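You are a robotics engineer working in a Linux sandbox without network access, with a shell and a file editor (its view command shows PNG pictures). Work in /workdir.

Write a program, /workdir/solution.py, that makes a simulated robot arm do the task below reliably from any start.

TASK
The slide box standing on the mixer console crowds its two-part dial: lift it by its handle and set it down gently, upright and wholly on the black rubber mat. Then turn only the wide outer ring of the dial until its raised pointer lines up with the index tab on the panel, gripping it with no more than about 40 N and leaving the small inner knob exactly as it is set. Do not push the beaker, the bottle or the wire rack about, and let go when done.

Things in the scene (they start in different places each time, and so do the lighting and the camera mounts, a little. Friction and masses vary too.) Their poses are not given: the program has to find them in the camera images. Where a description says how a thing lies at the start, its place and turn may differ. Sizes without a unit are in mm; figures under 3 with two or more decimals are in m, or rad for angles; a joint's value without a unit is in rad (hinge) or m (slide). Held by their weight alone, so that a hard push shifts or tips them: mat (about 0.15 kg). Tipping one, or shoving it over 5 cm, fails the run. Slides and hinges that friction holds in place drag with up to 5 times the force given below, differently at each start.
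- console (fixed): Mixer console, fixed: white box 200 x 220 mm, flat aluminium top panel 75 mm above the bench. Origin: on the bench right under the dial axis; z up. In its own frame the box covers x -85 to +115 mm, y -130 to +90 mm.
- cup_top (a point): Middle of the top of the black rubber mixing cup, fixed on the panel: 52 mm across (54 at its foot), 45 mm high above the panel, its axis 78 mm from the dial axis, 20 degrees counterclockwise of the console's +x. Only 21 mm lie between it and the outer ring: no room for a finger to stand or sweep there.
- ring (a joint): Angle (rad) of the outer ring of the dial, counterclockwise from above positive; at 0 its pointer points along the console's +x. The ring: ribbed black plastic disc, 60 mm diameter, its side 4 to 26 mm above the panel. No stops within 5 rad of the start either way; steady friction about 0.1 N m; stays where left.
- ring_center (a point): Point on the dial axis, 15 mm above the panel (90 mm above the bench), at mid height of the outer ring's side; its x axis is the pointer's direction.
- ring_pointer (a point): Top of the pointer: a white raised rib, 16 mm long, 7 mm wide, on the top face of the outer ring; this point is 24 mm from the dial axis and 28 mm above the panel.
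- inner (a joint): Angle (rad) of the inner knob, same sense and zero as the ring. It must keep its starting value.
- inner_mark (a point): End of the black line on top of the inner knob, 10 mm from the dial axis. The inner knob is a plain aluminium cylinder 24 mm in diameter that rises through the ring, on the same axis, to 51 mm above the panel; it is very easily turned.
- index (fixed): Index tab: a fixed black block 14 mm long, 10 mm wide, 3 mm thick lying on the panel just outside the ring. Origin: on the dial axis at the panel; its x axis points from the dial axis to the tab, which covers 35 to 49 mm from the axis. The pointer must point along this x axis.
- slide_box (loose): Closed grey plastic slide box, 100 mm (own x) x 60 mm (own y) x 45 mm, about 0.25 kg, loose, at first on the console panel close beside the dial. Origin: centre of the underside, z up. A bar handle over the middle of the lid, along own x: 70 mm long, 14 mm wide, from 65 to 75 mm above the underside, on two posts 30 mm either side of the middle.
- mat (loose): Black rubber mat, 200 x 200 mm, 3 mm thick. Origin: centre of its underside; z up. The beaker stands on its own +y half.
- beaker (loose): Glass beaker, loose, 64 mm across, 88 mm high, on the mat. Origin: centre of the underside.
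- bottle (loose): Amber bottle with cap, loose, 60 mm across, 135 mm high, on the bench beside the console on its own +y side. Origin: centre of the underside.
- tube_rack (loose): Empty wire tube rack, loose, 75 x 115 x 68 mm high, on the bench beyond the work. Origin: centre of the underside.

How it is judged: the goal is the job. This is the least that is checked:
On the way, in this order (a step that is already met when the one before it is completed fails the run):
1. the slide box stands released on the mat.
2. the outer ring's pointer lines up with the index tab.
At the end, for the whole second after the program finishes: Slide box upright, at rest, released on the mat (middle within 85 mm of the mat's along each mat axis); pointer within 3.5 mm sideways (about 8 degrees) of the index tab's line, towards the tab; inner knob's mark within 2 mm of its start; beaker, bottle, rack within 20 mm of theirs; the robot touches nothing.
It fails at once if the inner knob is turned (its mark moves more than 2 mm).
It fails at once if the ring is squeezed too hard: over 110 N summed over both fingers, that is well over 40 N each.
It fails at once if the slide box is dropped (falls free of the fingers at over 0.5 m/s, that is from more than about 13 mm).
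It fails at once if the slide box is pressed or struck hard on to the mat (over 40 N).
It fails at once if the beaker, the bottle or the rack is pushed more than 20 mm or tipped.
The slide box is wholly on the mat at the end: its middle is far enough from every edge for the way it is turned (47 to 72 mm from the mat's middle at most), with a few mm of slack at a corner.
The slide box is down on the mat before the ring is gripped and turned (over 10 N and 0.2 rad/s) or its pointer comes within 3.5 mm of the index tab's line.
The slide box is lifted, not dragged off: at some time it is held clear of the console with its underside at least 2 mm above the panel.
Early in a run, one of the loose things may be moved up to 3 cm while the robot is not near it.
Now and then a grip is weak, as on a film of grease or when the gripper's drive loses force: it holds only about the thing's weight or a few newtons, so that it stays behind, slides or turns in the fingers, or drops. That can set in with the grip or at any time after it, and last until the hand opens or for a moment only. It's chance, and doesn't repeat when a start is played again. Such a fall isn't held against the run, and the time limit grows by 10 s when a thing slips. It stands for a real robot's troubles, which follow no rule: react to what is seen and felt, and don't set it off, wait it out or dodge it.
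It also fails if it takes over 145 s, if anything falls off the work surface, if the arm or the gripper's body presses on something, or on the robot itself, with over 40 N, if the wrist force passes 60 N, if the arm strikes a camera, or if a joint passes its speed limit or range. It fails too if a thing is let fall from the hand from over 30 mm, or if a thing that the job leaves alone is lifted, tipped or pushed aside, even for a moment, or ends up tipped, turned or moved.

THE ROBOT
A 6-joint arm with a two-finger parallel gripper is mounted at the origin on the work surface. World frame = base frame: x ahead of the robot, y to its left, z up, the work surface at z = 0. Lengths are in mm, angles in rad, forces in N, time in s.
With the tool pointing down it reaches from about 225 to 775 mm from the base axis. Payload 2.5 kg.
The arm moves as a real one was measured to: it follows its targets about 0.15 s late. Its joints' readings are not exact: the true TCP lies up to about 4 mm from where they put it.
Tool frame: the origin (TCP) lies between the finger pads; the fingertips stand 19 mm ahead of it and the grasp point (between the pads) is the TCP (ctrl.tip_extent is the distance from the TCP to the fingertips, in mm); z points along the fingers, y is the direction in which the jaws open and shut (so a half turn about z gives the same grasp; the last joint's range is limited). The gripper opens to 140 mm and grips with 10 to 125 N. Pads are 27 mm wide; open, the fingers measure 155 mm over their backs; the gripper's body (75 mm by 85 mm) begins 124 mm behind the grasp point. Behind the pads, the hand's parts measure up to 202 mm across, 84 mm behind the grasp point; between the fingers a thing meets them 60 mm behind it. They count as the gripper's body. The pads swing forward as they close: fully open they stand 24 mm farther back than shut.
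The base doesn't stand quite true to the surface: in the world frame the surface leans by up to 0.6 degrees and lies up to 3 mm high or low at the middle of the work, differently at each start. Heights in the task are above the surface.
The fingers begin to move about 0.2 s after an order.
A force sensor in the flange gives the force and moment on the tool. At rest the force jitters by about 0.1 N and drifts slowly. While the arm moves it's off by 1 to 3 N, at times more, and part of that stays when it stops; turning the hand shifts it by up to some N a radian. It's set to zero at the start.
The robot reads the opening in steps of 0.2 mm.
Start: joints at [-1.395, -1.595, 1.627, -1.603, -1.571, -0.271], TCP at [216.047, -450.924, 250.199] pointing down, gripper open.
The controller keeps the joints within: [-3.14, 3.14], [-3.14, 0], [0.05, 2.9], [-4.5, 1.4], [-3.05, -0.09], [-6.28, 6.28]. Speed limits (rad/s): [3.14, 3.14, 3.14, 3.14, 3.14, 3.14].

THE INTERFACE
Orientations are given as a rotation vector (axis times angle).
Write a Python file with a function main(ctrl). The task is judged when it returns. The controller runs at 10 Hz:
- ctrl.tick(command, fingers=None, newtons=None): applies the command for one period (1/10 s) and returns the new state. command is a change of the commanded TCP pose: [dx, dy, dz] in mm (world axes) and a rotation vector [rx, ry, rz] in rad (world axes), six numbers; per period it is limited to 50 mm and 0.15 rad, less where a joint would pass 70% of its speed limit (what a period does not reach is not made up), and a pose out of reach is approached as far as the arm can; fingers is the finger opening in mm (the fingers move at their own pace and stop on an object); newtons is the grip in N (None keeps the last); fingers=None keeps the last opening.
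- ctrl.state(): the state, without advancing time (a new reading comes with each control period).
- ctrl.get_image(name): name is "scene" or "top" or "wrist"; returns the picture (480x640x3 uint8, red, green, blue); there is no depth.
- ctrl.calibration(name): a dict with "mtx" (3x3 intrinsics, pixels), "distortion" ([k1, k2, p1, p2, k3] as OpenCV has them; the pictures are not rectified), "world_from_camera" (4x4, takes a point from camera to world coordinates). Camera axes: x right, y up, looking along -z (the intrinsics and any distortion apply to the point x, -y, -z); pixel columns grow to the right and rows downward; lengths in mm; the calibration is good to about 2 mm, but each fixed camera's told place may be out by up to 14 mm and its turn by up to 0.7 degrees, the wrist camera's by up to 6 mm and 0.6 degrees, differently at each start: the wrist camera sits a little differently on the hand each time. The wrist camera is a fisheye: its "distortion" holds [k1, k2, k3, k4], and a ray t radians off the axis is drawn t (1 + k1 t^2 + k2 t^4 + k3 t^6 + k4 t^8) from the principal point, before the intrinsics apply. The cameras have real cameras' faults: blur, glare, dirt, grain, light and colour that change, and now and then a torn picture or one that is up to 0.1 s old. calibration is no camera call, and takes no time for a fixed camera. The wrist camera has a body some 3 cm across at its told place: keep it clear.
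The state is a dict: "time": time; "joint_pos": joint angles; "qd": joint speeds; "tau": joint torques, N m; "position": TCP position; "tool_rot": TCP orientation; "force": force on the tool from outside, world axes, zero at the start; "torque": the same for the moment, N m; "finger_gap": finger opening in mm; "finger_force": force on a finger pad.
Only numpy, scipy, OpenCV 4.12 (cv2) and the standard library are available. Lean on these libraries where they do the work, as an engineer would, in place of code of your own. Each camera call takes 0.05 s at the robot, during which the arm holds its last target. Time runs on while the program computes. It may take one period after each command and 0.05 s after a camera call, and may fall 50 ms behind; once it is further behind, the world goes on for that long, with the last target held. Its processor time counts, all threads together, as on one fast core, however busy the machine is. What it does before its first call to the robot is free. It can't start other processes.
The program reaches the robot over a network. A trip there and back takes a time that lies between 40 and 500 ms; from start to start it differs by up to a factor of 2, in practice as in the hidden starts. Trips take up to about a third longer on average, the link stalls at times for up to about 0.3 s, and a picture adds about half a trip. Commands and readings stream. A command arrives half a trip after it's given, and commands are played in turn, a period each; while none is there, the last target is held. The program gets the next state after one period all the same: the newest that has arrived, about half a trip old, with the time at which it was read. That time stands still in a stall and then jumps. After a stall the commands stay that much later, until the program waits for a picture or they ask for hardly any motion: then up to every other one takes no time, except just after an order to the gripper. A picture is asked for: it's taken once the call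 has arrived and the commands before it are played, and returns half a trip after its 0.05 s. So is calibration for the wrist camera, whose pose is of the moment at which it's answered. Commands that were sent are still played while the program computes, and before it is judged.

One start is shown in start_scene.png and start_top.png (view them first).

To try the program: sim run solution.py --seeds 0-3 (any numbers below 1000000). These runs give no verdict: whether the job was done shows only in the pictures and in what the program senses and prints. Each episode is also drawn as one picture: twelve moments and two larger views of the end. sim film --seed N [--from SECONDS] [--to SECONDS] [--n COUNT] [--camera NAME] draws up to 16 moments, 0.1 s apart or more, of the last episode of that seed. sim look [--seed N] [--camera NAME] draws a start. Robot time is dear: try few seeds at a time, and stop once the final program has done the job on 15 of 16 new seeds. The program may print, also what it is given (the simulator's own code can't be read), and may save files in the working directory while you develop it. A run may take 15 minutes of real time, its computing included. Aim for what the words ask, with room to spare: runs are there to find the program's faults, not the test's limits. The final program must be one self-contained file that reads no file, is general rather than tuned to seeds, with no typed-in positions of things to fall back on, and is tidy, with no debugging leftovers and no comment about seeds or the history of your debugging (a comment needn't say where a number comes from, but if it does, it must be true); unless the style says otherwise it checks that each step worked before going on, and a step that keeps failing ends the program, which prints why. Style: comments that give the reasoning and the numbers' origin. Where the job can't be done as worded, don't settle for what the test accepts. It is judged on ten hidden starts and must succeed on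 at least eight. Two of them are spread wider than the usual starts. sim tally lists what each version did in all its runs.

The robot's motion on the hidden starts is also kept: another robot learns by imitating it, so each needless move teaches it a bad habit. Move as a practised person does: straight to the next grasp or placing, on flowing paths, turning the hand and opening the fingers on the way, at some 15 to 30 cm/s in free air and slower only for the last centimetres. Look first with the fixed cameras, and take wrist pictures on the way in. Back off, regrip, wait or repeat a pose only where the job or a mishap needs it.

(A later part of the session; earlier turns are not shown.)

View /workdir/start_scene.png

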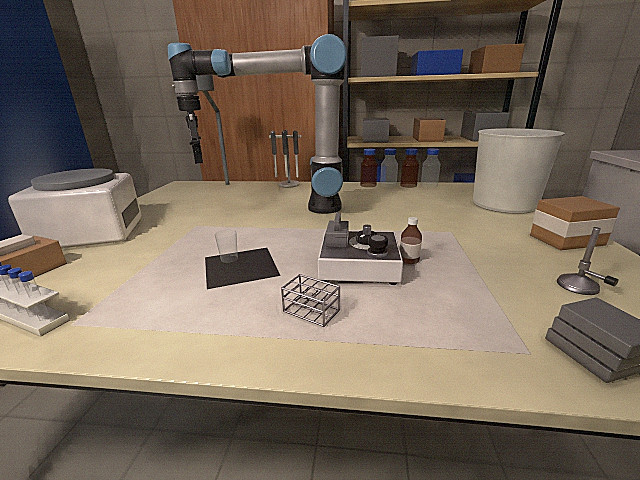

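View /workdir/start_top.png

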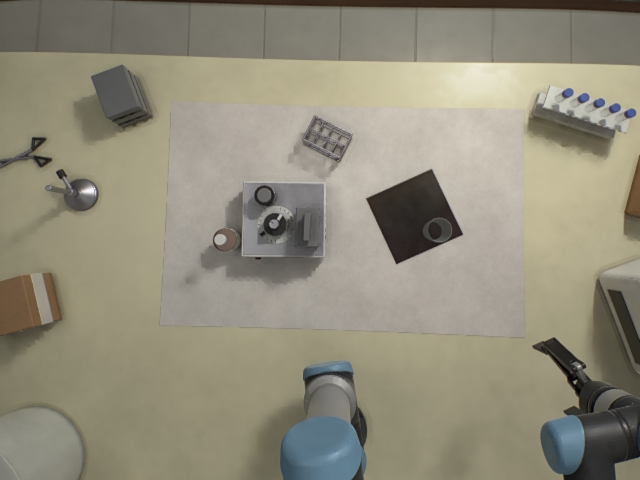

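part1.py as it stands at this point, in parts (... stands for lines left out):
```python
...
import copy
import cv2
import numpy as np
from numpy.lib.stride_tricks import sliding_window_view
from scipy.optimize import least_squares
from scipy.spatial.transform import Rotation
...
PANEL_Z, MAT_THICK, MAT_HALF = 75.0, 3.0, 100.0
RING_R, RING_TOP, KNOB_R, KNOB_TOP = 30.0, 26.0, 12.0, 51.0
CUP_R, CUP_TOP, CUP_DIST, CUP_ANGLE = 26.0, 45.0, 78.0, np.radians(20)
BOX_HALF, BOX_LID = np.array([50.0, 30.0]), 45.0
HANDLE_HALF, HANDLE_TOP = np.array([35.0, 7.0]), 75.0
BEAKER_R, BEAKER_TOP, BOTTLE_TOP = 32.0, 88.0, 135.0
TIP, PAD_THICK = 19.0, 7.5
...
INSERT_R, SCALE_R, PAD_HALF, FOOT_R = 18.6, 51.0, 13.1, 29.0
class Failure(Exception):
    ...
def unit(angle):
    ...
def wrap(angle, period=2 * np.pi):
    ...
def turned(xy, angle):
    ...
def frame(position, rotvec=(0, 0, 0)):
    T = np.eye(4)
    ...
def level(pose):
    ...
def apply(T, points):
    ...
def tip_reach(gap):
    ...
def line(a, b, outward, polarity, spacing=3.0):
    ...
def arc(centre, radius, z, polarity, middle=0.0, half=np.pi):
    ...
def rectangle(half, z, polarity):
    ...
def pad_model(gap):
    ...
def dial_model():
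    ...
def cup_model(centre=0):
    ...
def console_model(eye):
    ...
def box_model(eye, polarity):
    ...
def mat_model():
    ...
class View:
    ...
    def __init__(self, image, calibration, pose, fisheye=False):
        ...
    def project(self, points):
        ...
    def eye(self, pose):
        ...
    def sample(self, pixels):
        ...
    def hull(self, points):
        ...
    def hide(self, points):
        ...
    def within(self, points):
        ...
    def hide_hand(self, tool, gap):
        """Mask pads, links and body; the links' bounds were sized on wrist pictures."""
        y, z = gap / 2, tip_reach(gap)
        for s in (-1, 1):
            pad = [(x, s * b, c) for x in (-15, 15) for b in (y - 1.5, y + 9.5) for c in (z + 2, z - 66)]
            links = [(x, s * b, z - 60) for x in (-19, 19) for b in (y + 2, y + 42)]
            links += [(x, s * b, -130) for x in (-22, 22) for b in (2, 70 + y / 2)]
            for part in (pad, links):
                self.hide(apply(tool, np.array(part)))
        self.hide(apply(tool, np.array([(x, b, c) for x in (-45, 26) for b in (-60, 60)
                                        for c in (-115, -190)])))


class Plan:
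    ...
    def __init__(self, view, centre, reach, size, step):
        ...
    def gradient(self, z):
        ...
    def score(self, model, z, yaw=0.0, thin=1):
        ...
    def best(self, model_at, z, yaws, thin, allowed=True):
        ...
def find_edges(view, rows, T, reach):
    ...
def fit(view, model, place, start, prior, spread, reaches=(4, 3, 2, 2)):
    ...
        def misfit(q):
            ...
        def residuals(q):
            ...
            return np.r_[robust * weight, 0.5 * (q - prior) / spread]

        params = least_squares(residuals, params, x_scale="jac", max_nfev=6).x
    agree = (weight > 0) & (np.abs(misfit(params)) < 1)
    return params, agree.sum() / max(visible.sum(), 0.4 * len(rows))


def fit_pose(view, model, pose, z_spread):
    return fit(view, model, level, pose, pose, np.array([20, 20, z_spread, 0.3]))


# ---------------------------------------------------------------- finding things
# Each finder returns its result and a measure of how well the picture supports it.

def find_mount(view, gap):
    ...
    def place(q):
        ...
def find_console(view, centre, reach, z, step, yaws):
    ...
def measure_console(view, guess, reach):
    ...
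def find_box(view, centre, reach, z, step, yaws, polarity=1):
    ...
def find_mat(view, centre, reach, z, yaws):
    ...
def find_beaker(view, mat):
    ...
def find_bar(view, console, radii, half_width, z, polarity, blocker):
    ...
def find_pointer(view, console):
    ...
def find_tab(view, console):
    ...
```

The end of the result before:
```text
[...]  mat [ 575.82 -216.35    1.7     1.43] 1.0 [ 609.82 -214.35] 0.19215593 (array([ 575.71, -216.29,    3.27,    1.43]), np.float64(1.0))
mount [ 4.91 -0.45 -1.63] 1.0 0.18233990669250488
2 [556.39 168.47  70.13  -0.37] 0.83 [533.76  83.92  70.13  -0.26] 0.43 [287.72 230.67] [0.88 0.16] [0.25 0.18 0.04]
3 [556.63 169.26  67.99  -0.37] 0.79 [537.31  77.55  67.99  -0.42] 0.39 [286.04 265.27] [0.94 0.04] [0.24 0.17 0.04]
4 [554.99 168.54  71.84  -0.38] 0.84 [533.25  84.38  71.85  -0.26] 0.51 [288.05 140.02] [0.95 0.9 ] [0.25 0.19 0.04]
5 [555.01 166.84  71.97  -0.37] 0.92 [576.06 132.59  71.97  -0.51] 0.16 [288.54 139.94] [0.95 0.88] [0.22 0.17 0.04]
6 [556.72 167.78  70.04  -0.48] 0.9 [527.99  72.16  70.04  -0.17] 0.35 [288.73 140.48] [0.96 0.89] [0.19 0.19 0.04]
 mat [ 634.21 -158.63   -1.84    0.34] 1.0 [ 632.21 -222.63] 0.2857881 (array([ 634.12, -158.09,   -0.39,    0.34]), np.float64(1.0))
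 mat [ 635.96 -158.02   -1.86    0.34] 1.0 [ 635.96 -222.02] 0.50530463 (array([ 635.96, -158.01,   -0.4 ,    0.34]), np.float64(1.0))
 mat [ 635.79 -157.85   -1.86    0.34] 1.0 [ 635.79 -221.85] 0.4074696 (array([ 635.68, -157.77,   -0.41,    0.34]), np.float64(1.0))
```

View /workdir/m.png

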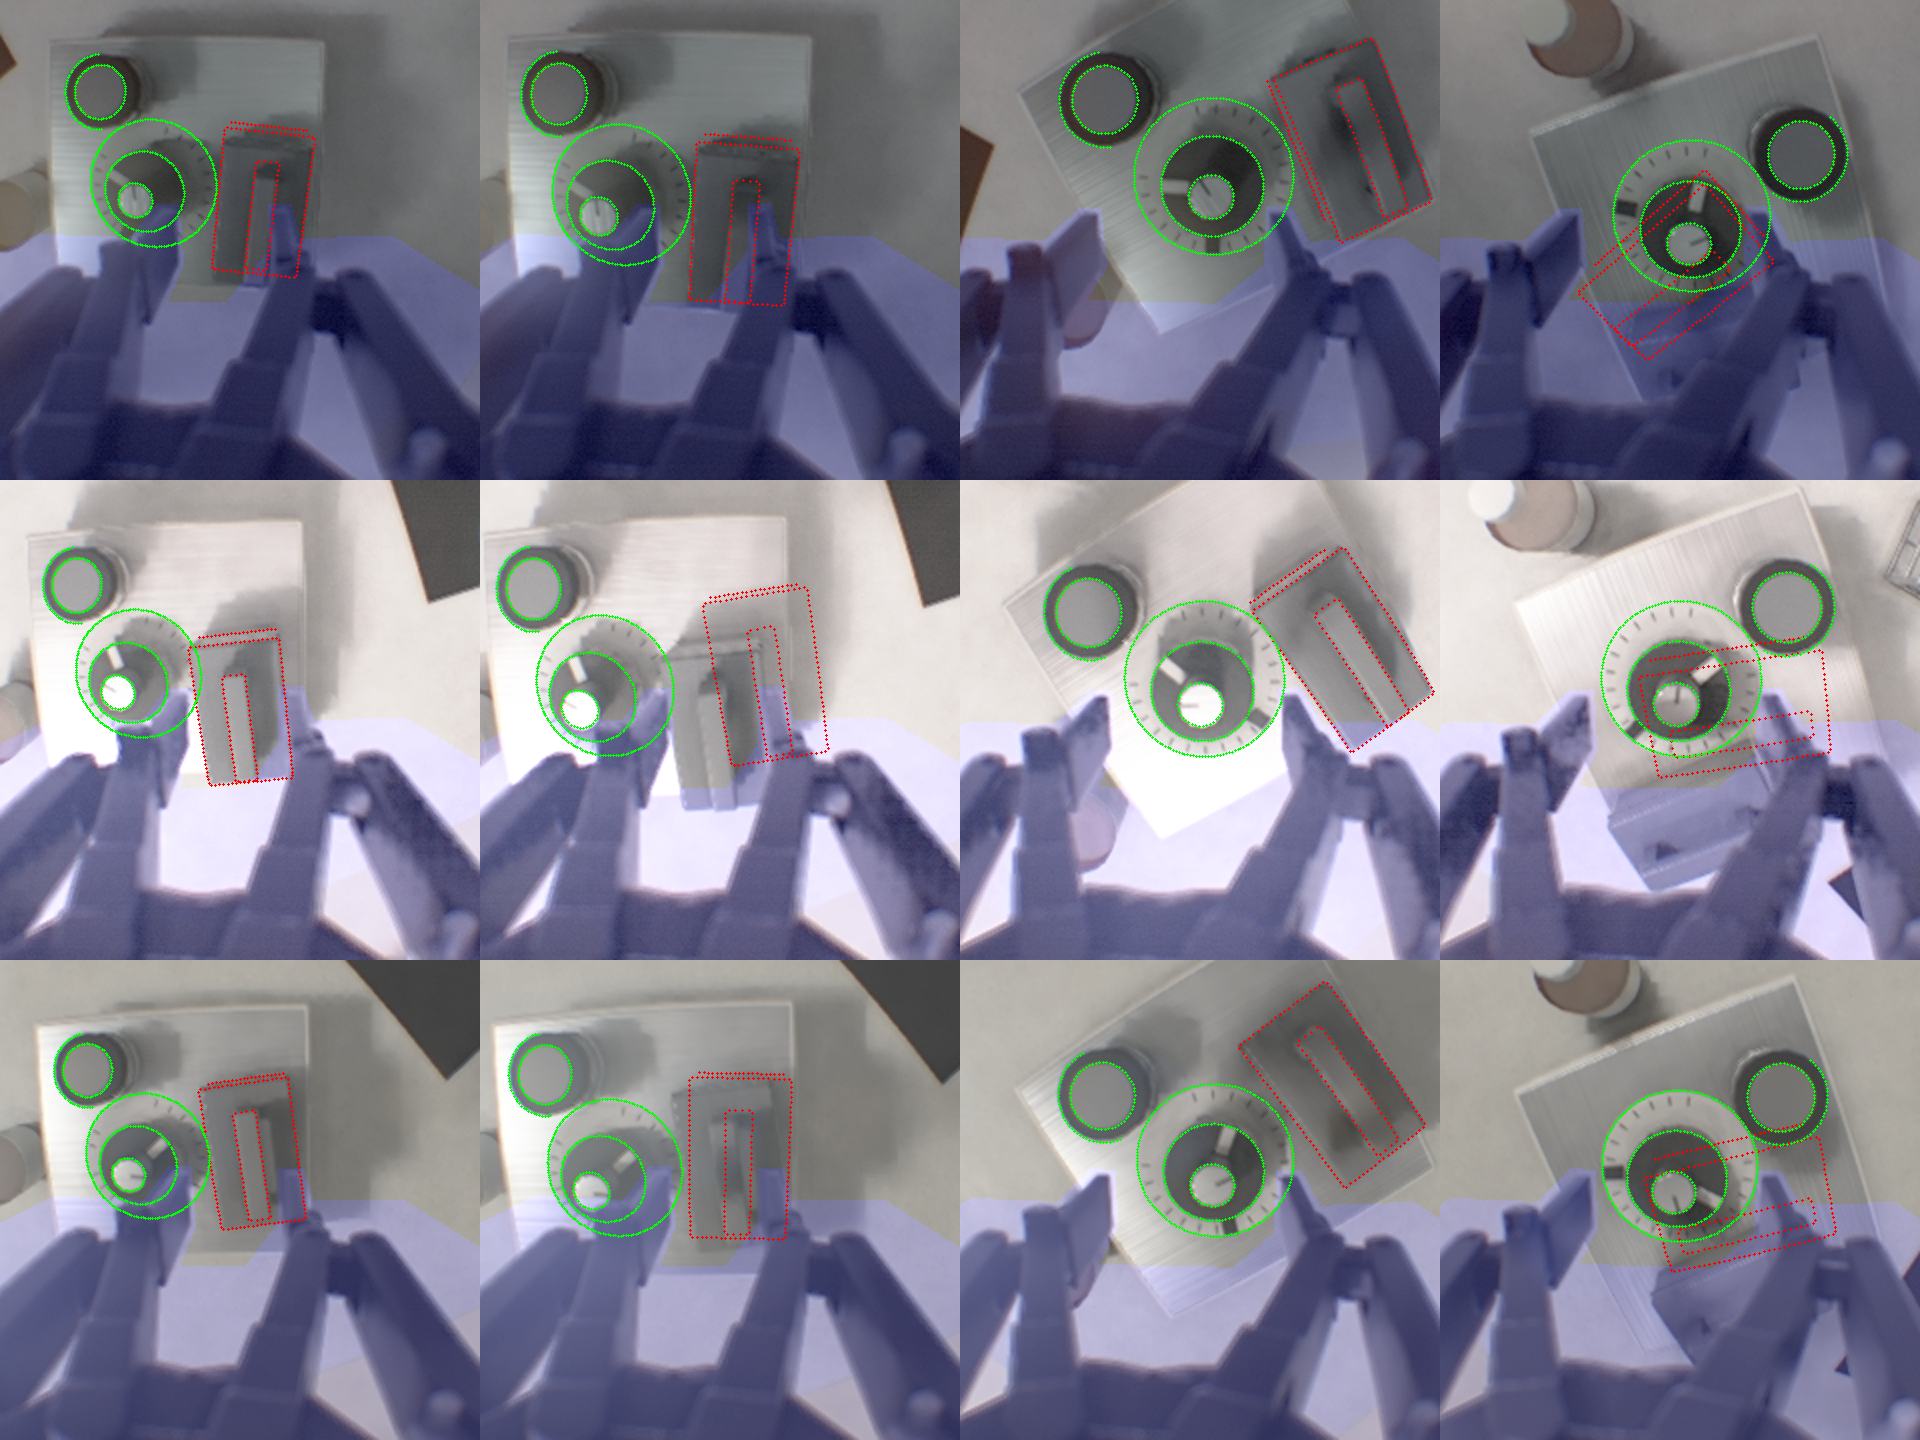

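```bash
cd /workdir; python3 - <<'E'
s=open('part1.py').read()
s=s.replace("""links = [(x, s * b, z - 60) for x in (-19, 19) for b in (y + 2, y + 42)]
            links += [(x, s * b, -130) for x in (-22, 22) for b in (2, 70 + y / 2)]""","""links = [(x, s * b, z - 62) for x in (-16, 16) for b in (y + 2, y + 40)]
            links += [(x, s * b, -130) for x in (-21, 21) for b in (4, 60 + y / 2)]""")
s=s.replace("for x in (-45, 26) for b in (-60, 60)","for x in (-45, 16) for b in (-50, 50)")
s=s.replace('''def fit_pose(view, model, pose, z_spread):
    return fit(view, model, level, pose, pose, np.array([20, 20, z_spread, 0.3]))''','''def fit_pose(view, model, pose, z_spread, yaw_spread=0.3):
    return fit(view, model, level, pose, pose, np.array([20, 20, z_spread, yaw_spread]))''')
open('part1.py','w').write(s)
E
cat > part2.py <<'E'


# ---------------------------------------------------------------- motion

PERIOD = 0.1
SPEED, ACCEL = 260.0, 550.0
LEVER = 190.0       # mm of path that a radian of yaw counts for: 1.4 rad/s at full speed
CRASH_FORCE = 42.0  # stop short of the wrist's 60 N


def trajectory(points, corner=35.0, speed=SPEED, slow=()):
    """Poses, a period apart, along a polyline with rounded corners, from rest to rest.

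    slow lists (distance, speed) limits for the last part of the way.
    """
    metric = np.array([1, 1, 1, LEVER])
    points = np.array(points) * metric
    points = points[np.r_[True, np.linalg.norm(np.diff(points, axis=0), axis=1) > 0.01]]
    if len(points) < 2:
        return points / metric
    curve, u = [points[:1]], np.linspace(0, 1, 16)[:, None]
    for a, b, c in zip(points, points[1:], points[2:]):
        p, q = (b + (n - b) * min(0.5, corner / np.linalg.norm(n - b)) for n in (a, c))
        curve.append((1 - u) ** 2 * p + 2 * u * (1 - u) * b + u ** 2 * q)
    curve = np.vstack(curve + [points[-1:]])
    way = np.r_[0, np.cumsum(np.linalg.norm(np.diff(curve, axis=0), axis=1))]
    s = np.linspace(0, way[-1], int(way[-1]) + 8)
    limit = np.full_like(s, speed)
    for distance, crawl in slow:
        limit[s > way[-1] - distance] = crawl
    limit[[0, -1]] = 0
    v = np.sqrt(np.min(limit ** 2 + 2 * ACCEL * np.abs(s[:, None] - s), axis=1))
    t = np.r_[0, np.cumsum(2 * np.diff(s) / (v[1:] + v[:-1]))]
    at = np.interp(np.linspace(0, t[-1], int(np.ceil(t[-1] / PERIOD)) + 1)[1:], t, s)
    return np.column_stack([np.interp(at, way, c) for c in curve.T]) / metric


class Robot:
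    """The controller, with the commanded pose kept track of and pictures made into Views."""

    def __init__(self, ctrl):
        self.ctrl, self.state = ctrl, ctrl.state()
        heading = self.tool()[:2, 0]
        self.pose = np.r_[self.state["position"], np.arctan2(heading[1], heading[0])]
        self.calibration = {name: ctrl.calibration(name) for name in ("top", "wrist")}
        self.mount = np.linalg.inv(self.tool()) @ self.calibration["wrist"]["world_from_camera"]

    @property
    def gap(self):
        return self.state["finger_gap"]

    @property
    def force(self):
        return np.array(self.state["force"])

    def tool(self):
        return frame(self.state["position"], self.state["tool_rot"])

    def nearest_yaw(self, yaw):
        """Of the two hand yaws that give the same grasp, the one that needs less turning."""
        return self.pose[3] + wrap(yaw - self.pose[3], np.pi)

    def step(self, pose=None, gap=None, newtons=None):
        change = np.zeros(4) if pose is None else pose - self.pose
        self.state = self.ctrl.tick([*change[:3], 0, 0, change[3]], gap, newtons)
        self.pose = self.pose + change
        if np.linalg.norm(self.force) > CRASH_FORCE:
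            raise Failure(f"the hand met {np.linalg.norm(self.force):.0f} N at {self.pose[:3].round()}")

    def move(self, *points, gap=None, until=None, **shape):
        """Go through the points; returns False if until() stopped it."""
        for pose in trajectory([self.pose, *points], **shape):
            self.step(pose, gap)
            if until and until():
                return False
        return True

    def wait(self, done, seconds):
        for _ in range(round(seconds / PERIOD)):
            if done():
                break
            self.step()
        return done()

    def top_view(self):
        image, self.state = self.ctrl.get_image("top"), self.ctrl.state()
        return View(image, self.calibration["top"], self.calibration["top"]["world_from_camera"])

    def wrist_view(self, settle=2):
        """The arm trails by 0.15 s and a picture may be 0.1 s old: let it come to rest first."""
        for _ in range(settle):
            self.step()
        image, self.state = self.ctrl.get_image("wrist"), self.ctrl.state()
        view = View(image, self.calibration["wrist"], self.tool() @ self.mount, fisheye=True)
        view.hide_hand(self.tool(), self.gap)
        return view


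# ---------------------------------------------------------------- the job

TRIES = 3
LOOK_GAP, HANDLE_GAP, RING_GAP = 100.0, 46.0, 76.0
BOX_GRIP, RING_GRIP = 15.0, 30.0
HANDLE_TCP = 76.0
RING_TCP = 10 + tip_reach(2 * RING_R)
MAX_STROKE = np.radians(104)
ALIGNED = np.radians(3)


def retry(look, what):
    """Pictures can be torn or dazzled: look again a few times before giving up."""
    for _ in range(TRIES):
        result = look()
        if result is not None:
            return result
    raise Failure(f"could not make out {what}")


def room_on_mat(places, yaw, mat):
    """How far inside the mat's edges a box at these places stands."""
    c, s = np.abs(unit(yaw - mat[3]))
    extent = BOX_HALF @ [[c, s], [s, c]]
    return MAT_HALF - np.max(np.abs(turned(places - mat[:2], -mat[3])) + extent, axis=-1)


def choose_spot(mat, beaker, hand):
    """A place for the box with room to edges and beaker, at the least travel and turn."""
    places = mat[:2] + turned(np.mgrid[-70:71:2, -70:71:2].reshape(2, -1).T, mat[3])
    options = []
    for yaw in hand[3] + np.radians(np.arange(-90, 90, 5)):
        beyond = np.maximum(np.abs(turned(beaker - places, -yaw)) - BOX_HALF, 0)
        room = np.minimum(room_on_mat(places, yaw, mat), np.linalg.norm(beyond, axis=1) - BEAKER_R - 4)
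        value = np.minimum(room, 24) - 7 * abs(yaw - hand[3]) - 0.04 * np.linalg.norm(places - hand[:2], axis=1)
        options.append((value.max(), np.r_[places[value.argmax()], mat[2], yaw]))
    return max(options, key=lambda o: o[0])[1]


def distance_to_way(point, a, b):
    along = np.clip((point - a) @ (b - a) / max((b - a) @ (b - a), 1e-9), 0, 1)
    return np.linalg.norm(a + along * (b - a) - point)


class Job:
    def __init__(self, ctrl):
        self.robot = Robot(ctrl)

    # -- looking

    def survey(self):
        robot = self.robot

        def mount():
            view = robot.wrist_view(settle=0)
            view.pose, view.free = robot.mount, np.ones_like(view.free)
            pose, support = find_mount(view, robot.gap)
            return pose if support > 0.7 else None

        def console():
            view = robot.top_view()
            pose, score = find_console(view, (500, 0), (270, 480), PANEL_Z, 2.5, np.radians(np.arange(-180, 180, 2)))
            return (view, fit_pose(view, console_model(view.eye(pose)), pose, 0.1)[0]) if score > 0.6 else None

        view, self.console = retry(console, "the console")
        self.top_console = self.console
        robot.mount = retry(mount, "the finger pads")
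        self.pointer, self.tab = find_pointer(view, self.console)[0], find_tab(view, self.console)[0]
        middle = self.console[:2] + turned((15, -20), self.console[3])
        self.box, score = find_box(view, middle, 110, PANEL_Z, 3.0, self.console[3] + np.arange(-1.5, 1.6, 0.15))
        print("top", self.console, self.box, score, np.degrees([self.pointer, self.tab]))

    def measure_box(self):
        robot = self.robot
        yaw = robot.nearest_yaw(self.box[3])
        robot.move(np.r_[self.box[:2] - turned((60, -10), yaw), PANEL_Z + HANDLE_TOP + 55, yaw], gap=LOOK_GAP)

        def look():
            view = robot.wrist_view()
            console, support = measure_console(view, self.console, 45)
            guess = self.box[:2] + console[:2] - self.console[:2]
            box, score = find_box(view, guess, 45, console[2], 1.5, self.box[3] + np.arange(-0.4, 0.41, 0.05))
            print("wrist", console, support, box, score, box[:2] - guess)
            return (console, box) if support > 0.6 and score > 0.35 else None

        self.console, self.box = retry(look, "the slide box")

    def find_mat_from_top(self):
        view = self.robot.top_view()
        mat, support = find_mat(view, (520, 0), (260, 450), MAT_THICK, np.radians(np.arange(0, 90, 6)))
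        beaker, score = find_beaker(view, mat)
        print("top mat", mat, support, beaker, score)
        if support < 0.4 or score < 0.15:
            return None
        shift = self.console - self.top_console
        return mat + shift * [1, 1, 1, 0], beaker + shift[:2]

    def measure_mat(self):
        view = self.robot.wrist_view()
        mat, support = find_mat(view, self.mat[:2], 55, self.mat[2], self.mat[3] + np.arange(-0.3, 0.31, 0.075))
        mat, support = fit_pose(view, mat_model(), mat, 3)
        beaker, score = find_beaker(view, mat)
        carried = mat[:2] + turned(self.beaker - self.mat[:2], mat[3] - self.mat[3])
        print("wrist mat", mat, support, beaker, score, beaker - carried)
        if support < 0.7:
            return None
        return mat, beaker if score > 0.35 and np.linalg.norm(beaker - carried) < 45 else carried

    # -- the box

    def box_lost(self):
        return self.robot.gap < 9

    def carry_height(self, a, b):
        bench = self.console[2] - PANEL_Z
        tall = [((0, 0), KNOB_R), (CUP_DIST * unit(CUP_ANGLE), CUP_R), ((0, 135), 100)]
        crosses = any(distance_to_way(self.console[:2] + turned(p, self.console[3]), a[:2], b[:2])
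                      < r + np.hypot(*BOX_HALF) + 4 for p, r in tall)
        return bench + (BOTTLE_TOP + 20 if crosses else BEAKER_TOP + 24)

    def move_box(self):
        robot = self.robot
        self.measure_box()
        grasp = np.r_[self.box[:2], self.box[2] + HANDLE_TCP, robot.nearest_yaw(self.box[3])]
        robot.move(grasp + [0, 0, 40, 0], grasp, gap=HANDLE_GAP, slow=[(15, 70)])
        robot.step(gap=0, newtons=BOX_GRIP)
        robot.step()
        self.mat, self.beaker = retry(self.find_mat_from_top, "the mat and the beaker")
        robot.wait(lambda: robot.gap < 18 and robot.state["finger_force"] > 5, 2)
        spot = choose_spot(self.mat, self.beaker, robot.pose)
        high = self.carry_height(grasp, spot) + HANDLE_TCP
        over = np.r_[spot[:2], self.mat[2] + BEAKER_TOP + 20 + HANDLE_TCP, spot[3]]
        if not robot.move(np.r_[grasp[:2], high, grasp[3]], np.r_[spot[:2], high, spot[3]], until=self.box_lost):
            raise Failure("lost")
        self.mat, self.beaker = retry(self.measure_mat, "the mat")
        spot = choose_spot(self.mat, self.beaker, robot.pose)
        print("spot", spot, room_on_mat(spot[:2], spot[3], self.mat), robot.state["time"])
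        rest = robot.force[2]
        down = spot + [0, 0, HANDLE_TCP - 8, 0]
        over = np.r_[spot[:2], over[2] - 10, spot[3]]
        robot.move(over, down, slow=[(40, 80), (14, 10)], corner=20, until=lambda: robot.force[2] - rest > 5)
        robot.step(gap=HANDLE_GAP + 20)
        robot.wrist_view(settle=3)
        robot.wait(lambda: robot.gap > HANDLE_GAP, 2)

    # -- the dial

    def next_stroke(self):
        left = wrap(self.tab - self.pointer)
        stroke = left / np.ceil(abs(left) / MAX_STROKE + 1e-9)
        return self.robot.nearest_yaw(self.console[3] + CUP_ANGLE - stroke / 2), stroke

    def turn_ring(self):
        robot = self.robot
        yaw, _ = self.next_stroke()
        look = np.r_[self.console[:2] - turned((35, 0), yaw), self.console[2] + BOTTLE_TOP - PANEL_Z + 40, yaw]
        robot.move(np.r_[robot.pose[:2], look[2], robot.pose[3]], look, gap=RING_GAP, corner=50)

        def measure():
            view = robot.wrist_view(settle=3)
            console, support = fit_pose(view, console_model(view.eye(self.console)), self.console, 2, 0.01)
            (pointer, p), (tab, t) = find_pointer(view, console), find_tab(view, console)
            print("dial", console, support, np.degrees([pointer, tab]), p, t, robot.state["time"])
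            return (console, pointer, tab) if support > 0.6 and min(p, t) > 0.5 else None

        self.console, self.pointer, self.tab = retry(measure, "the dial")
        yaw, stroke = self.next_stroke()
        grip = np.r_[self.console[:2], self.console[2] + RING_TCP, yaw]
        robot.move(grip + [0, 0, 58, 0], grip, corner=20, slow=[(20, 70)])
        for _ in range(5):
            robot.step(gap=40, newtons=RING_GRIP)
            robot.wait(lambda: robot.gap < 65 and robot.state["finger_force"] > 10, 2)
            robot.move(robot.pose + [0, 0, 0, stroke], speed=190)
            robot.step(gap=RING_GAP)
            view = robot.wrist_view(settle=3)
            console, support = fit_pose(view, console_model(view.eye(self.console)), self.console, 0.1, 0.01)
            self.pointer, p = find_pointer(view, console)
            print("stroke", np.degrees([stroke, wrap(self.tab - self.pointer)]), p, console - self.console, support, robot.state["time"])
            robot.wait(lambda: robot.gap > RING_GAP - 4, 2)
            if abs(wrap(self.tab - self.pointer)) < ALIGNED:
                break
            yaw, stroke = self.next_stroke()
            robot.move(np.r_[grip[:3], yaw])
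        robot.move(robot.pose + [0, 0, 70, 0])


def main(ctrl):
    try:
        job = Job(ctrl)
        job.survey()
        job.move_box()
        job.turn_ring()
    except Failure as why:
        print(f"Stopped: {why}.")
E
cat > wrap.py <<'E'

import pickle, time as _time
np.set_printoptions(precision=2,suppress=True,linewidth=200)
_main=main
class _Rec:
    def __init__(s,c): s.c=c; s.log=[]; s.pics=[]; s.cal={}; s.s0=c.state()
    def state(s): return s.c.state()
    def tick(s,cmd,f=None,n=None):
        st=s.c.tick(cmd,f,n); s.log.append((list(cmd),f,n,st)); return st
    def get_image(s,n):
        im=s.c.get_image(n); s.pics.append(dict(n=n,img=im,state=s.c.state(),k=len(s.log))); return im
    def calibration(s,n):
        s.cal[n]=s.c.calibration(n); return s.cal[n]
def main(ctrl):
    r=_Rec(ctrl)
    try: _main(r)
    finally:
        name='d/r_%d.pkl'%(_time.time()*1000); print(name)
        pickle.dump(dict(log=r.log,pics=r.pics,cal=r.cal,s0=r.s0),open(name,'wb'))
E
cat > plot.py <<'E'
import pickle,sys,numpy as np
from scipy.spatial.transform import Rotation as R
np.set_printoptions(precision=1,suppress=True,linewidth=200,floatmode='fixed')
d=pickle.load(open(sys.argv[1],'rb')); a,b=(float(x) for x in sys.argv[2:4]); p=np.array(d['s0']['position']); ks={q['k']:q['n'] for q in d['pics']}
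for i,(c,f,n,s) in enumerate(d['log']):
    p=p+c[:3]
    if a<=s['time']<=b:
        if i in ks: print('pic',ks[i])
        M=R.from_rotvec(s['tool_rot']).as_matrix()
        print('%.2f'%s['time'],'cz %.1f'%p[2],s['position'],'%.0f'%np.degrees(np.arctan2(M[1,0],M[0,0])),'F',M.T@s['force'],'Tz %.2f'%s['torque'][2],'g %.1f %.1f'%(s['finger_gap'],s['finger_force']),f or '' if f!=0 else 0)
E
cat part1.py part2.py wrap.py > dev.py; sim run dev.py --seeds 3
```

```text
seed 3: ran (8.16 s, 0.26 s of it while the program computed)
  peaks (forces smoothed over 0.04 s; joint_speed as a share of its limit): {'wrist_N': 1.94, 'joint_speed': 0.17}
  printed:
    top [ 425.85 -181.6    74.99    0.08] [ 438.16 -263.31   75.      0.02] 0.55111915 [ 30.   166.29]
    wrist [ 430.17 -173.15   66.91    0.07] 0.7461538461538462 [ 441.6  -255.39   66.9     0.01] 0.5197344 [-0.88 -0.52]
    top mat [563.41 228.7    2.99   1.01] 1.0 [607.41 178.7 ] 0.6141607
    Stopped: lost.
    d/r_1799218450142.pkl
seed 3 drawn, picture: /workdir/pics/film_6_3.png
1 run
```

```bash
cd /workdir; python3 plot.py d/r_1799218450142.pkl 4 9
```

View /workdir/pics/film_6_3.png

```text
pic wrist
4.11 cz 204.2 [ 378.0 -254.4  205.0] 1 F [-1.7 -0.1  0.6] Tz 0.01 g 100.1 0.0 46.0
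4.21 cz 201.7 [ 378.0 -254.4  205.0] 1 F [-1.9 -0.0  0.6] Tz 0.00 g 100.1 0.0 46.0
4.31 cz 197.5 [ 378.0 -254.4  205.0] 1 F [-1.7  0.1  0.6] Tz -0.01 g 100.1 0.0 46.0
4.40 cz 191.4 [ 378.0 -254.4  205.0] 1 F [-1.8 -0.1  0.3] Tz 0.00 g 100.1 0.0 46.0
4.52 cz 181.1 [ 379.6 -254.4  204.4] 1 F [-2.5 -0.3  0.4] Tz -0.01 g 100.1 0.0 46.0
4.60 cz 168.5 [ 383.4 -254.5  203.2] 1 F [-2.0 -0.1 -0.1] Tz 0.01 g 86.0 0.0 46.0
4.71 cz 158.7 [ 392.7 -254.8  200.1] 1 F [-1.9 -0.5  0.3] Tz -0.00 g 59.0 0.0 46.0
4.81 cz 151.9 [ 406.0 -255.1  195.3] 1 F [-1.9 -0.7  0.5] Tz -0.00 g 46.1 0.0 46.0
4.91 cz 145.5 [ 421.5 -255.5  187.6] 1 F [-1.1 -0.9  0.7] Tz -0.01 g 46.1 0.0 46.0
5.01 cz 142.9 [ 433.4 -255.5  176.8] 0 F [0.2 0.2 0.4] Tz -0.00 g 46.1 0.0 46.0
5.11 cz 142.9 [ 439.1 -255.4  166.0] 0 F [-0.6  0.9  0.8] Tz -0.00 g 46.1 0.0 0
5.21 cz 142.9 [ 440.9 -255.4  157.3] 0 F [-1.6  0.2  0.8] Tz 0.00 g 46.1 0.0 
pic top
5.83 cz 145.7 [ 441.6 -255.4  143.0] 0 F [-1.0 -0.2 -1.5] Tz -0.01 g 13.2 16.5 
5.94 cz 153.9 [ 441.6 -255.4  143.0] 0 F [-0.6  0.1 -0.2] Tz 0.00 g 13.6 7.3 
6.03 cz 167.5 [ 441.6 -255.4  143.0] 0 F [-0.6  0.0 -0.3] Tz 0.01 g 13.9 4.2 
6.13 cz 186.7 [ 441.6 -255.4  143.0] 0 F [-0.7  0.3  0.9] Tz 0.02 g 13.9 4.0 
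6.23 cz 210.2 [ 441.5 -255.4  144.5] 0 F [-1.5  0.6  1.0] Tz 0.01 g 13.9 3.9 
6.33 cz 222.4 [ 441.5 -255.3  149.5] 0 F [-1.5  0.2  2.4] Tz -0.01 g 13.9 3.5 
6.44 cz 222.9 [ 441.5 -255.4  160.5] 0 F [-1.3  0.1  2.1] Tz 0.02 g 13.9 2.7 
6.53 cz 222.9 [ 441.7 -255.3  174.8] 0 F [-2.2  0.1  1.1] Tz 0.00 g 0.5 0.0
```

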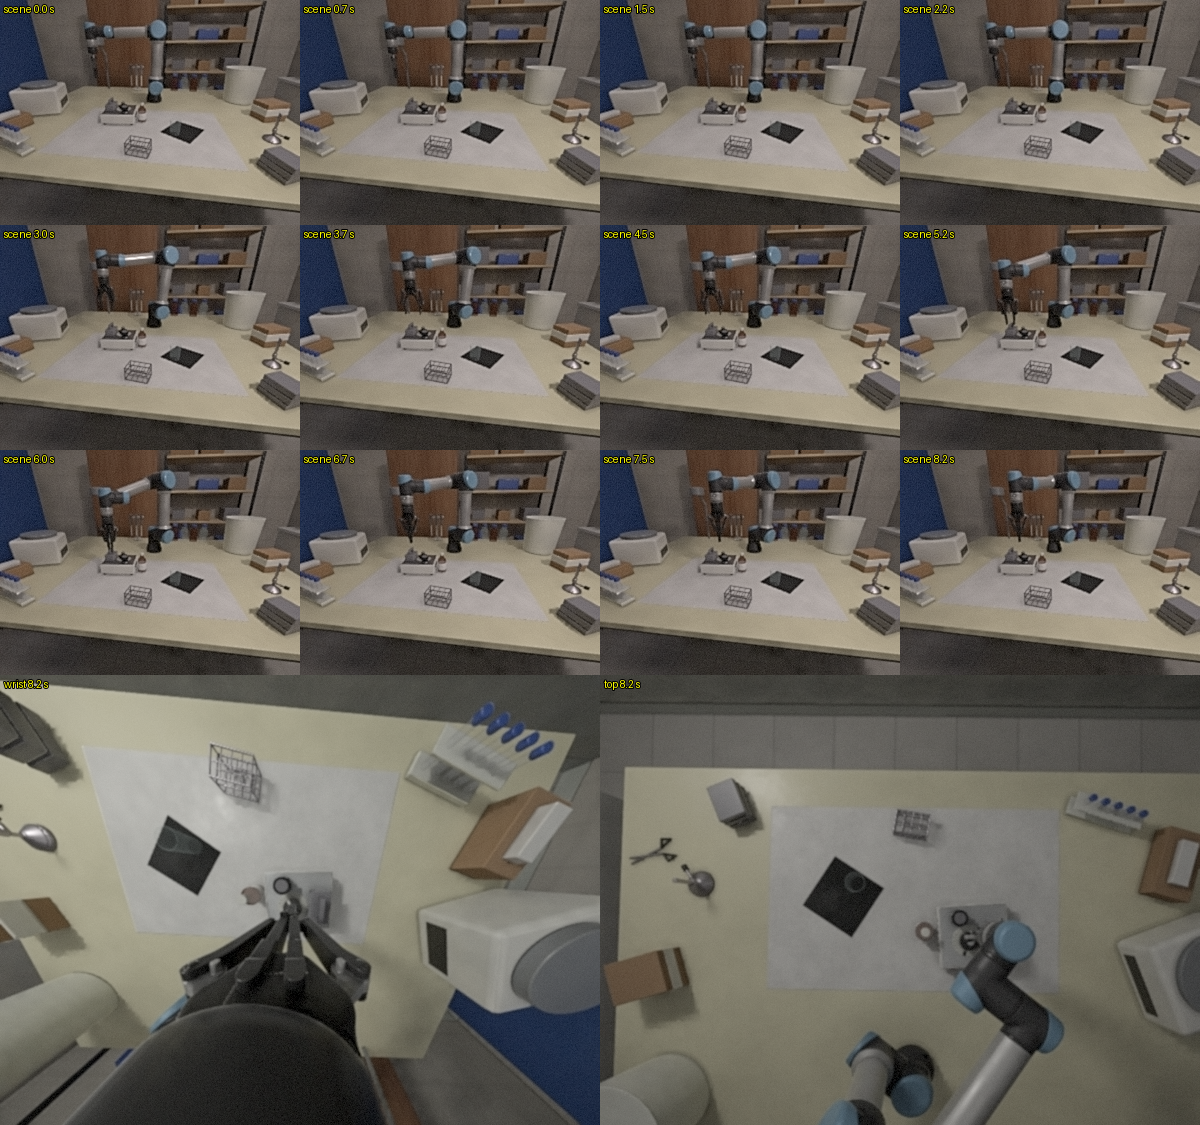

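```bash
cd /workdir; python3 - <<'E'
s=open('part2.py').read()
s=s.replace("""            robot.move(robot.pose + [0, 0, 0, stroke], speed=190)
""","""            if _==0:
                p0=robot.pose.copy()
                for d in [(0,.7),(0,1.4),(0,0),(0,-.7),(0,-1.4),(0,0),(.7,0),(0,0),(-.7,0),(0,0)]:
                    robot.step(p0+np.r_[turned(d,p0[3]),0,0]); robot.wait(lambda:False,.3)
            robot.move(robot.pose + [0, 0, 0, stroke], speed=190)
""")
s=s.replace("""        robot.move(robot.pose + [0, 0, 70, 0])
""","""        robot.move(np.r_[robot.pose[:3],robot.nearest_yaw(self.console[3]+CUP_ANGLE)],gap=112)
        robot.wait(lambda:False,.8); f=robot.force[2]; print('expect touch',self.console[2]+tip_reach(112))
        robot.move(robot.pose + [0, 0, -26, 0],speed=5,until=lambda:robot.force[2]-f>3)
        robot.move(robot.pose + [0, 0, 70, 0])
""")
open('dev.py','w').write(open('part1.py').read()+s+open('wrap.py').read())
E
sim run dev.py --seeds 4; python3 plot.py $(ls d/r_*|tail -1) 5 40
```

```text
seed 4: ran (15.03 s, 0.38 s of it while the program computed)
  peaks (forces smoothed over 0.04 s; joint_speed as a share of its limit): {'wrist_N': 55.9, 'joint_speed': 0.24}
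  printed:
    top [503.92 306.48  74.98  -0.39] [485.11 214.67  75.    -0.2 ] 0.6371105 [302.78 138.57]
    wrist [513.41 309.56  75.22  -0.38] 0.8333333333333334 [497.7  228.86  75.22  -0.26] 0.66553205 [ 3.1  11.12]
    top mat [ 567.72 -206.03    2.92    1.09] 1.0 [ 593.72 -276.03] 0.36934537
    wrist mat [ 583.09 -212.84    5.04    1.09] 0.9533678756476683 [ 577.09 -196.84] 0.3338318 [-32.18  85.93]
    spot [ 581.01 -173.45    5.04   -0.26] 24.719432522711614 10.7083
    Stopped: the hand met 54 N at [ 581. -173.   74.].
    d/r_1799218545921.pkl
seed 4 drawn, picture: /workdir/pics/film_7_4.png
1 run
5.07 cz 205.0 [407.3 165.9 209.9] -17 F [ 1.8 -0.8  0.8] Tz 0.04 g 100.1 0.0 
5.17 cz 205.0 [414.4 189.5 208.3] -15 F [ 2.5 -0.4 -0.3] Tz 0.02 g 100.1 0.0 
pic wrist
5.97 cz 204.5 [428.2 236.2 205.0] -11 F [2.6 0.6 0.3] Tz 0.03 g 100.1 0.0 46.0
6.05 cz 203.0 [428.2 236.3 205.0] -11 F [2.6 0.5 0.2] Tz 0.01 g 100.1 0.0 46.0
6.17 cz 200.6 [428.2 236.3 205.0] -11 F [2.5 0.3 0.2] Tz 0.02 g 100.1 0.0 46.0
6.27 cz 197.0 [428.2 236.3 205.0] -11 F [2.7 0.4 0.2] Tz 0.03 g 100.1 0.0 46.0
6.37 cz 189.7 [428.9 236.2 204.9] -11 F [ 1.9  0.9 -0.2] Tz 0.03 g 100.1 0.0 46.0
6.47 cz 177.9 [431.9 235.9 204.3] -12 F [1.9 0.8 0.7] Tz 0.02 g 94.0 0.0 46.0
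6.57 cz 167.3 [439.1 235.2 203.0] -12 F [ 2.0 -0.3 -0.3] Tz 0.02 g 69.3 0.0 46.0
6.66 cz 160.3 [449.8 234.1 201.0] -12 F [ 1.6  0.9 -0.3] Tz 0.01 g 47.5 0.0 46.0
6.77 cz 153.8 [467.0 232.3 196.8] -13 F [2.0 0.1 0.4] Tz 0.00 g 46.1 0.0 46.0
6.87 cz 151.2 [482.8 230.6 189.4] -14 F [3.1 0.2 0.1] Tz 0.02 g 46.1 0.0 46.0
6.97 cz 151.2 [492.6 229.4 179.0] -15 F [4.3 0.3 0.1] Tz 0.02 g 46.1 0.0 0
7.07 cz 151.2 [496.2 229.0 169.2] -15 F [ 2.7  0.8 -0.3] Tz 0.03 g 46.1 0.0 
pic top
7.82 cz 153.8 [497.7 228.8 151.3] -15 F [ 2.3  0.8 -0.6] Tz 0.04 g 13.2 18.4 
7.92 cz 161.4 [497.7 228.8 151.3] -15 F [ 2.0  0.9 -0.4] Tz 0.03 g 13.2 18.4 
8.02 cz 174.1 [497.7 228.8 151.2] -15 F [ 2.1  1.0 -0.4] Tz 0.04 g 13.2 18.4 
8.12 cz 185.5 [497.7 228.8 151.3] -15 F [ 2.1  0.8 -0.3] Tz 0.01 g 13.2 18.4 
8.22 cz 188.2 [497.5 228.8 151.7] -15 F [ 2.4 -0.2  3.5] Tz 0.02 g 13.2 18.1 
8.31 cz 188.2 [497.4 228.8 154.6] -15 F [ 2.7 -0.1  3.2] Tz 0.01 g 13.2 18.1 
8.41 cz 188.2 [497.5 228.7 161.9] -15 F [1.6 0.3 3.9] Tz 0.02 g 13.2 18.1 
8.52 cz 188.2 [498.4 224.8 173.5] -15 F [ 1.0 -0.5  3.3] Tz 0.00 g 13.2 18.1 
8.62 cz 188.2 [501.2 212.5 182.5] -15 F [ 2.3 -0.4  2.1] Tz 0.03 g 13.2 18.1 
8.71 cz 188.2 [504.8 194.5 186.2] -15 F [ 2.1 -1.1  2.3] Tz 0.02 g 13.2 18.1 
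8.81 cz 188.2 [509.4 171.5 187.5] -15 F [ 2.8 -0.1  2.6] Tz 0.01 g 13.2 18.1 
8.91 cz 188.2 [514.2 147.3 187.9] -15 F [ 2.6 -0.8  2.8] Tz 0.01 g 13.2 18.1 
9.01 cz 188.2 [519.0 122.9 188.0] -15 F [2.4 0.4 2.9] Tz 0.01 g 13.2 18.1 
9.11 cz 188.2 [523.9  98.4 188.0] -15 F [2.8 0.4 1.6] Tz 0.01 g 13.2 18.1 
9.22 cz 188.2 [529.1  71.9 188.0] -15 F [3.0 0.2 1.9] Tz 0.01 g 13.2 18.1 
9.32 cz 188.2 [534.0  47.3 188.0] -15 F [ 2.6 -0.5  2.7] Tz 0.02 g 13.2 18.1 
9.42 cz 188.2 [538.8  22.8 187.9] -15 F [ 2.2 -0.6  3.1] Tz 0.03 g 13.2 18.1 
9.52 cz 188.2 [543.7  -1.7 188.0] -15 F [4.0 0.8 2.5] Tz 0.02 g 13.2 18.1 
9.62 cz 188.2 [548.2 -25.1 188.0] -15 F [2.8 0.4 2.7] Tz 0.02 g 13.2 18.1 
9.72 cz 188.2 [553.0 -49.0 188.0] -15 F [ 2.3 -0.4  2.0] Tz 0.02 g 13.2 18.1 
9.81 cz 188.2 [557.4 -71.3 188.0] -15 F [3.2 0.6 2.4] Tz 0.03 g 13.2 18.1 
9.92 cz 188.2 [562.5 -97.4 188.0] -15 F [2.4 1.0 2.2] Tz 0.00 g 13.2 18.1 
10.01 cz 188.2 [ 566.4 -117.6  188.0] -15 F [2.2 1.1 2.4] Tz 0.02 g 13.2 18.1 
10.12 cz 188.2 [ 570.1 -137.1  187.9] -15 F [2.3 0.9 3.1] Tz 0.01 g 13.2 18.1 
pic wrist
10.87 cz 186.4 [ 575.1 -163.5  187.9] -15 F [ 1.9 -0.0  2.4] Tz 0.01 g 13.2 18.1 
10.97 cz 180.6 [ 575.1 -163.5  187.9] -15 F [2.3 0.1 2.5] Tz 0.01 g 13.2 18.1 
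11.06 cz 168.0 [ 575.1 -163.5  187.9] -15 F [ 2.1 -0.1  2.6] Tz 0.01 g 13.2 18.1 
11.17 cz 149.5 [ 575.1 -163.5  187.9] -15 F [2.0 0.2 2.5] Tz 0.03 g 13.2 18.1 
11.26 cz 130.9 [ 575.4 -163.9  187.5] -15 F [ 1.8 -0.2  2.2] Tz 0.02 g 13.2 18.1 
11.37 cz 117.7 [ 576.6 -165.9  185.3] -15 F [ 1.2 -0.4  1.8] Tz 0.01 g 13.2 18.1 
11.47 cz 109.2 [ 578.6 -169.3  179.0] -15 F [2.9 0.2 2.0] Tz 0.02 g 13.2 18.1 
11.56 cz 101.3 [ 580.2 -171.9  168.3] -15 F [2.3 0.5 1.9] Tz 0.02 g 13.2 18.1 
11.67 cz 93.5 [ 580.9 -173.1  150.6] -15 F [ 3.4 -0.2  2.7] Tz 0.02 g 13.2 18.1 
11.76 cz 87.4 [ 580.9 -173.3  135.1] -15 F [ 2.4 -0.7  3.8] Tz 0.01 g 13.2 18.1 
11.86 cz 85.8 [ 580.9 -173.3  121.4] -15 F [2.5 0.8 3.2] Tz 0.01 g 13.2 18.1 
11.96 cz 84.8 [ 580.9 -173.4  111.3] -15 F [2.5 0.5 2.1] Tz 0.00 g 13.2 18.1 
12.07 cz 83.9 [ 580.9 -173.4  102.1] -15 F [2.6 0.1 2.9] Tz 0.02 g 13.2 18.1 
12.17 cz 82.9 [ 580.8 -173.4   94.6] -15 F [ 2.4 -0.0  2.3] Tz 0.02 g 13.2 18.1 
12.27 cz 81.9 [ 580.8 -173.3   89.0] -15 F [ 2.6 -0.1  3.3] Tz 0.02 g 13.2 18.1 
12.37 cz 80.9 [ 580.8 -173.3   86.3] -15 F [2.9 0.2 2.0] Tz 0.01 g 13.2 18.1 
12.47 cz 79.9 [ 580.8 -173.3   84.8] -15 F [2.5 0.1 2.5] Tz 0.00 g 13.2 18.1 
12.57 cz 79.0 [ 580.8 -173.4   83.7] -15 F [2.3 0.2 2.5] Tz 0.01 g 13.2 18.1 
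12.67 cz 78.0 [ 580.8 -173.4   82.7] -15 F [ 2.5 -0.1  2.3] Tz 0.02 g 13.2 18.1 
12.76 cz 77.0 [ 580.8 -173.4   81.8] -15 F [2.5 0.1 2.3] Tz 0.02 g 13.2 18.1 
12.87 cz 76.0 [ 580.8 -173.4   80.8] -15 F [2.5 0.3 2.6] Tz 0.03 g 13.2 18.1 
12.97 cz 75.0 [ 580.8 -173.4   79.8] -15 F [2.4 0.4 2.2] Tz 0.02 g 13.2 18.1 
13.07 cz 74.1 [ 580.7 -173.6   79.1] -15 F [ -4.6   1.7 -10.4] Tz 0.03 g 13.2 19.3 
13.16 cz 74.1 [ 580.7 -173.7   79.0] -15 F [-10.8   0.3 -22.7] Tz 0.02 g 13.2 20.5 66.0
13.27 cz 74.1 [ 580.8 -173.7   78.8] -15 F [-17.8  -0.6 -37.4] Tz -0.03 g 13.2 22.0 
13.37 cz 74.1 [ 580.9 -173.8   78.6] -15 F [-23.8  -2.0 -48.9] Tz -0.06 g 13.2 23.1
```

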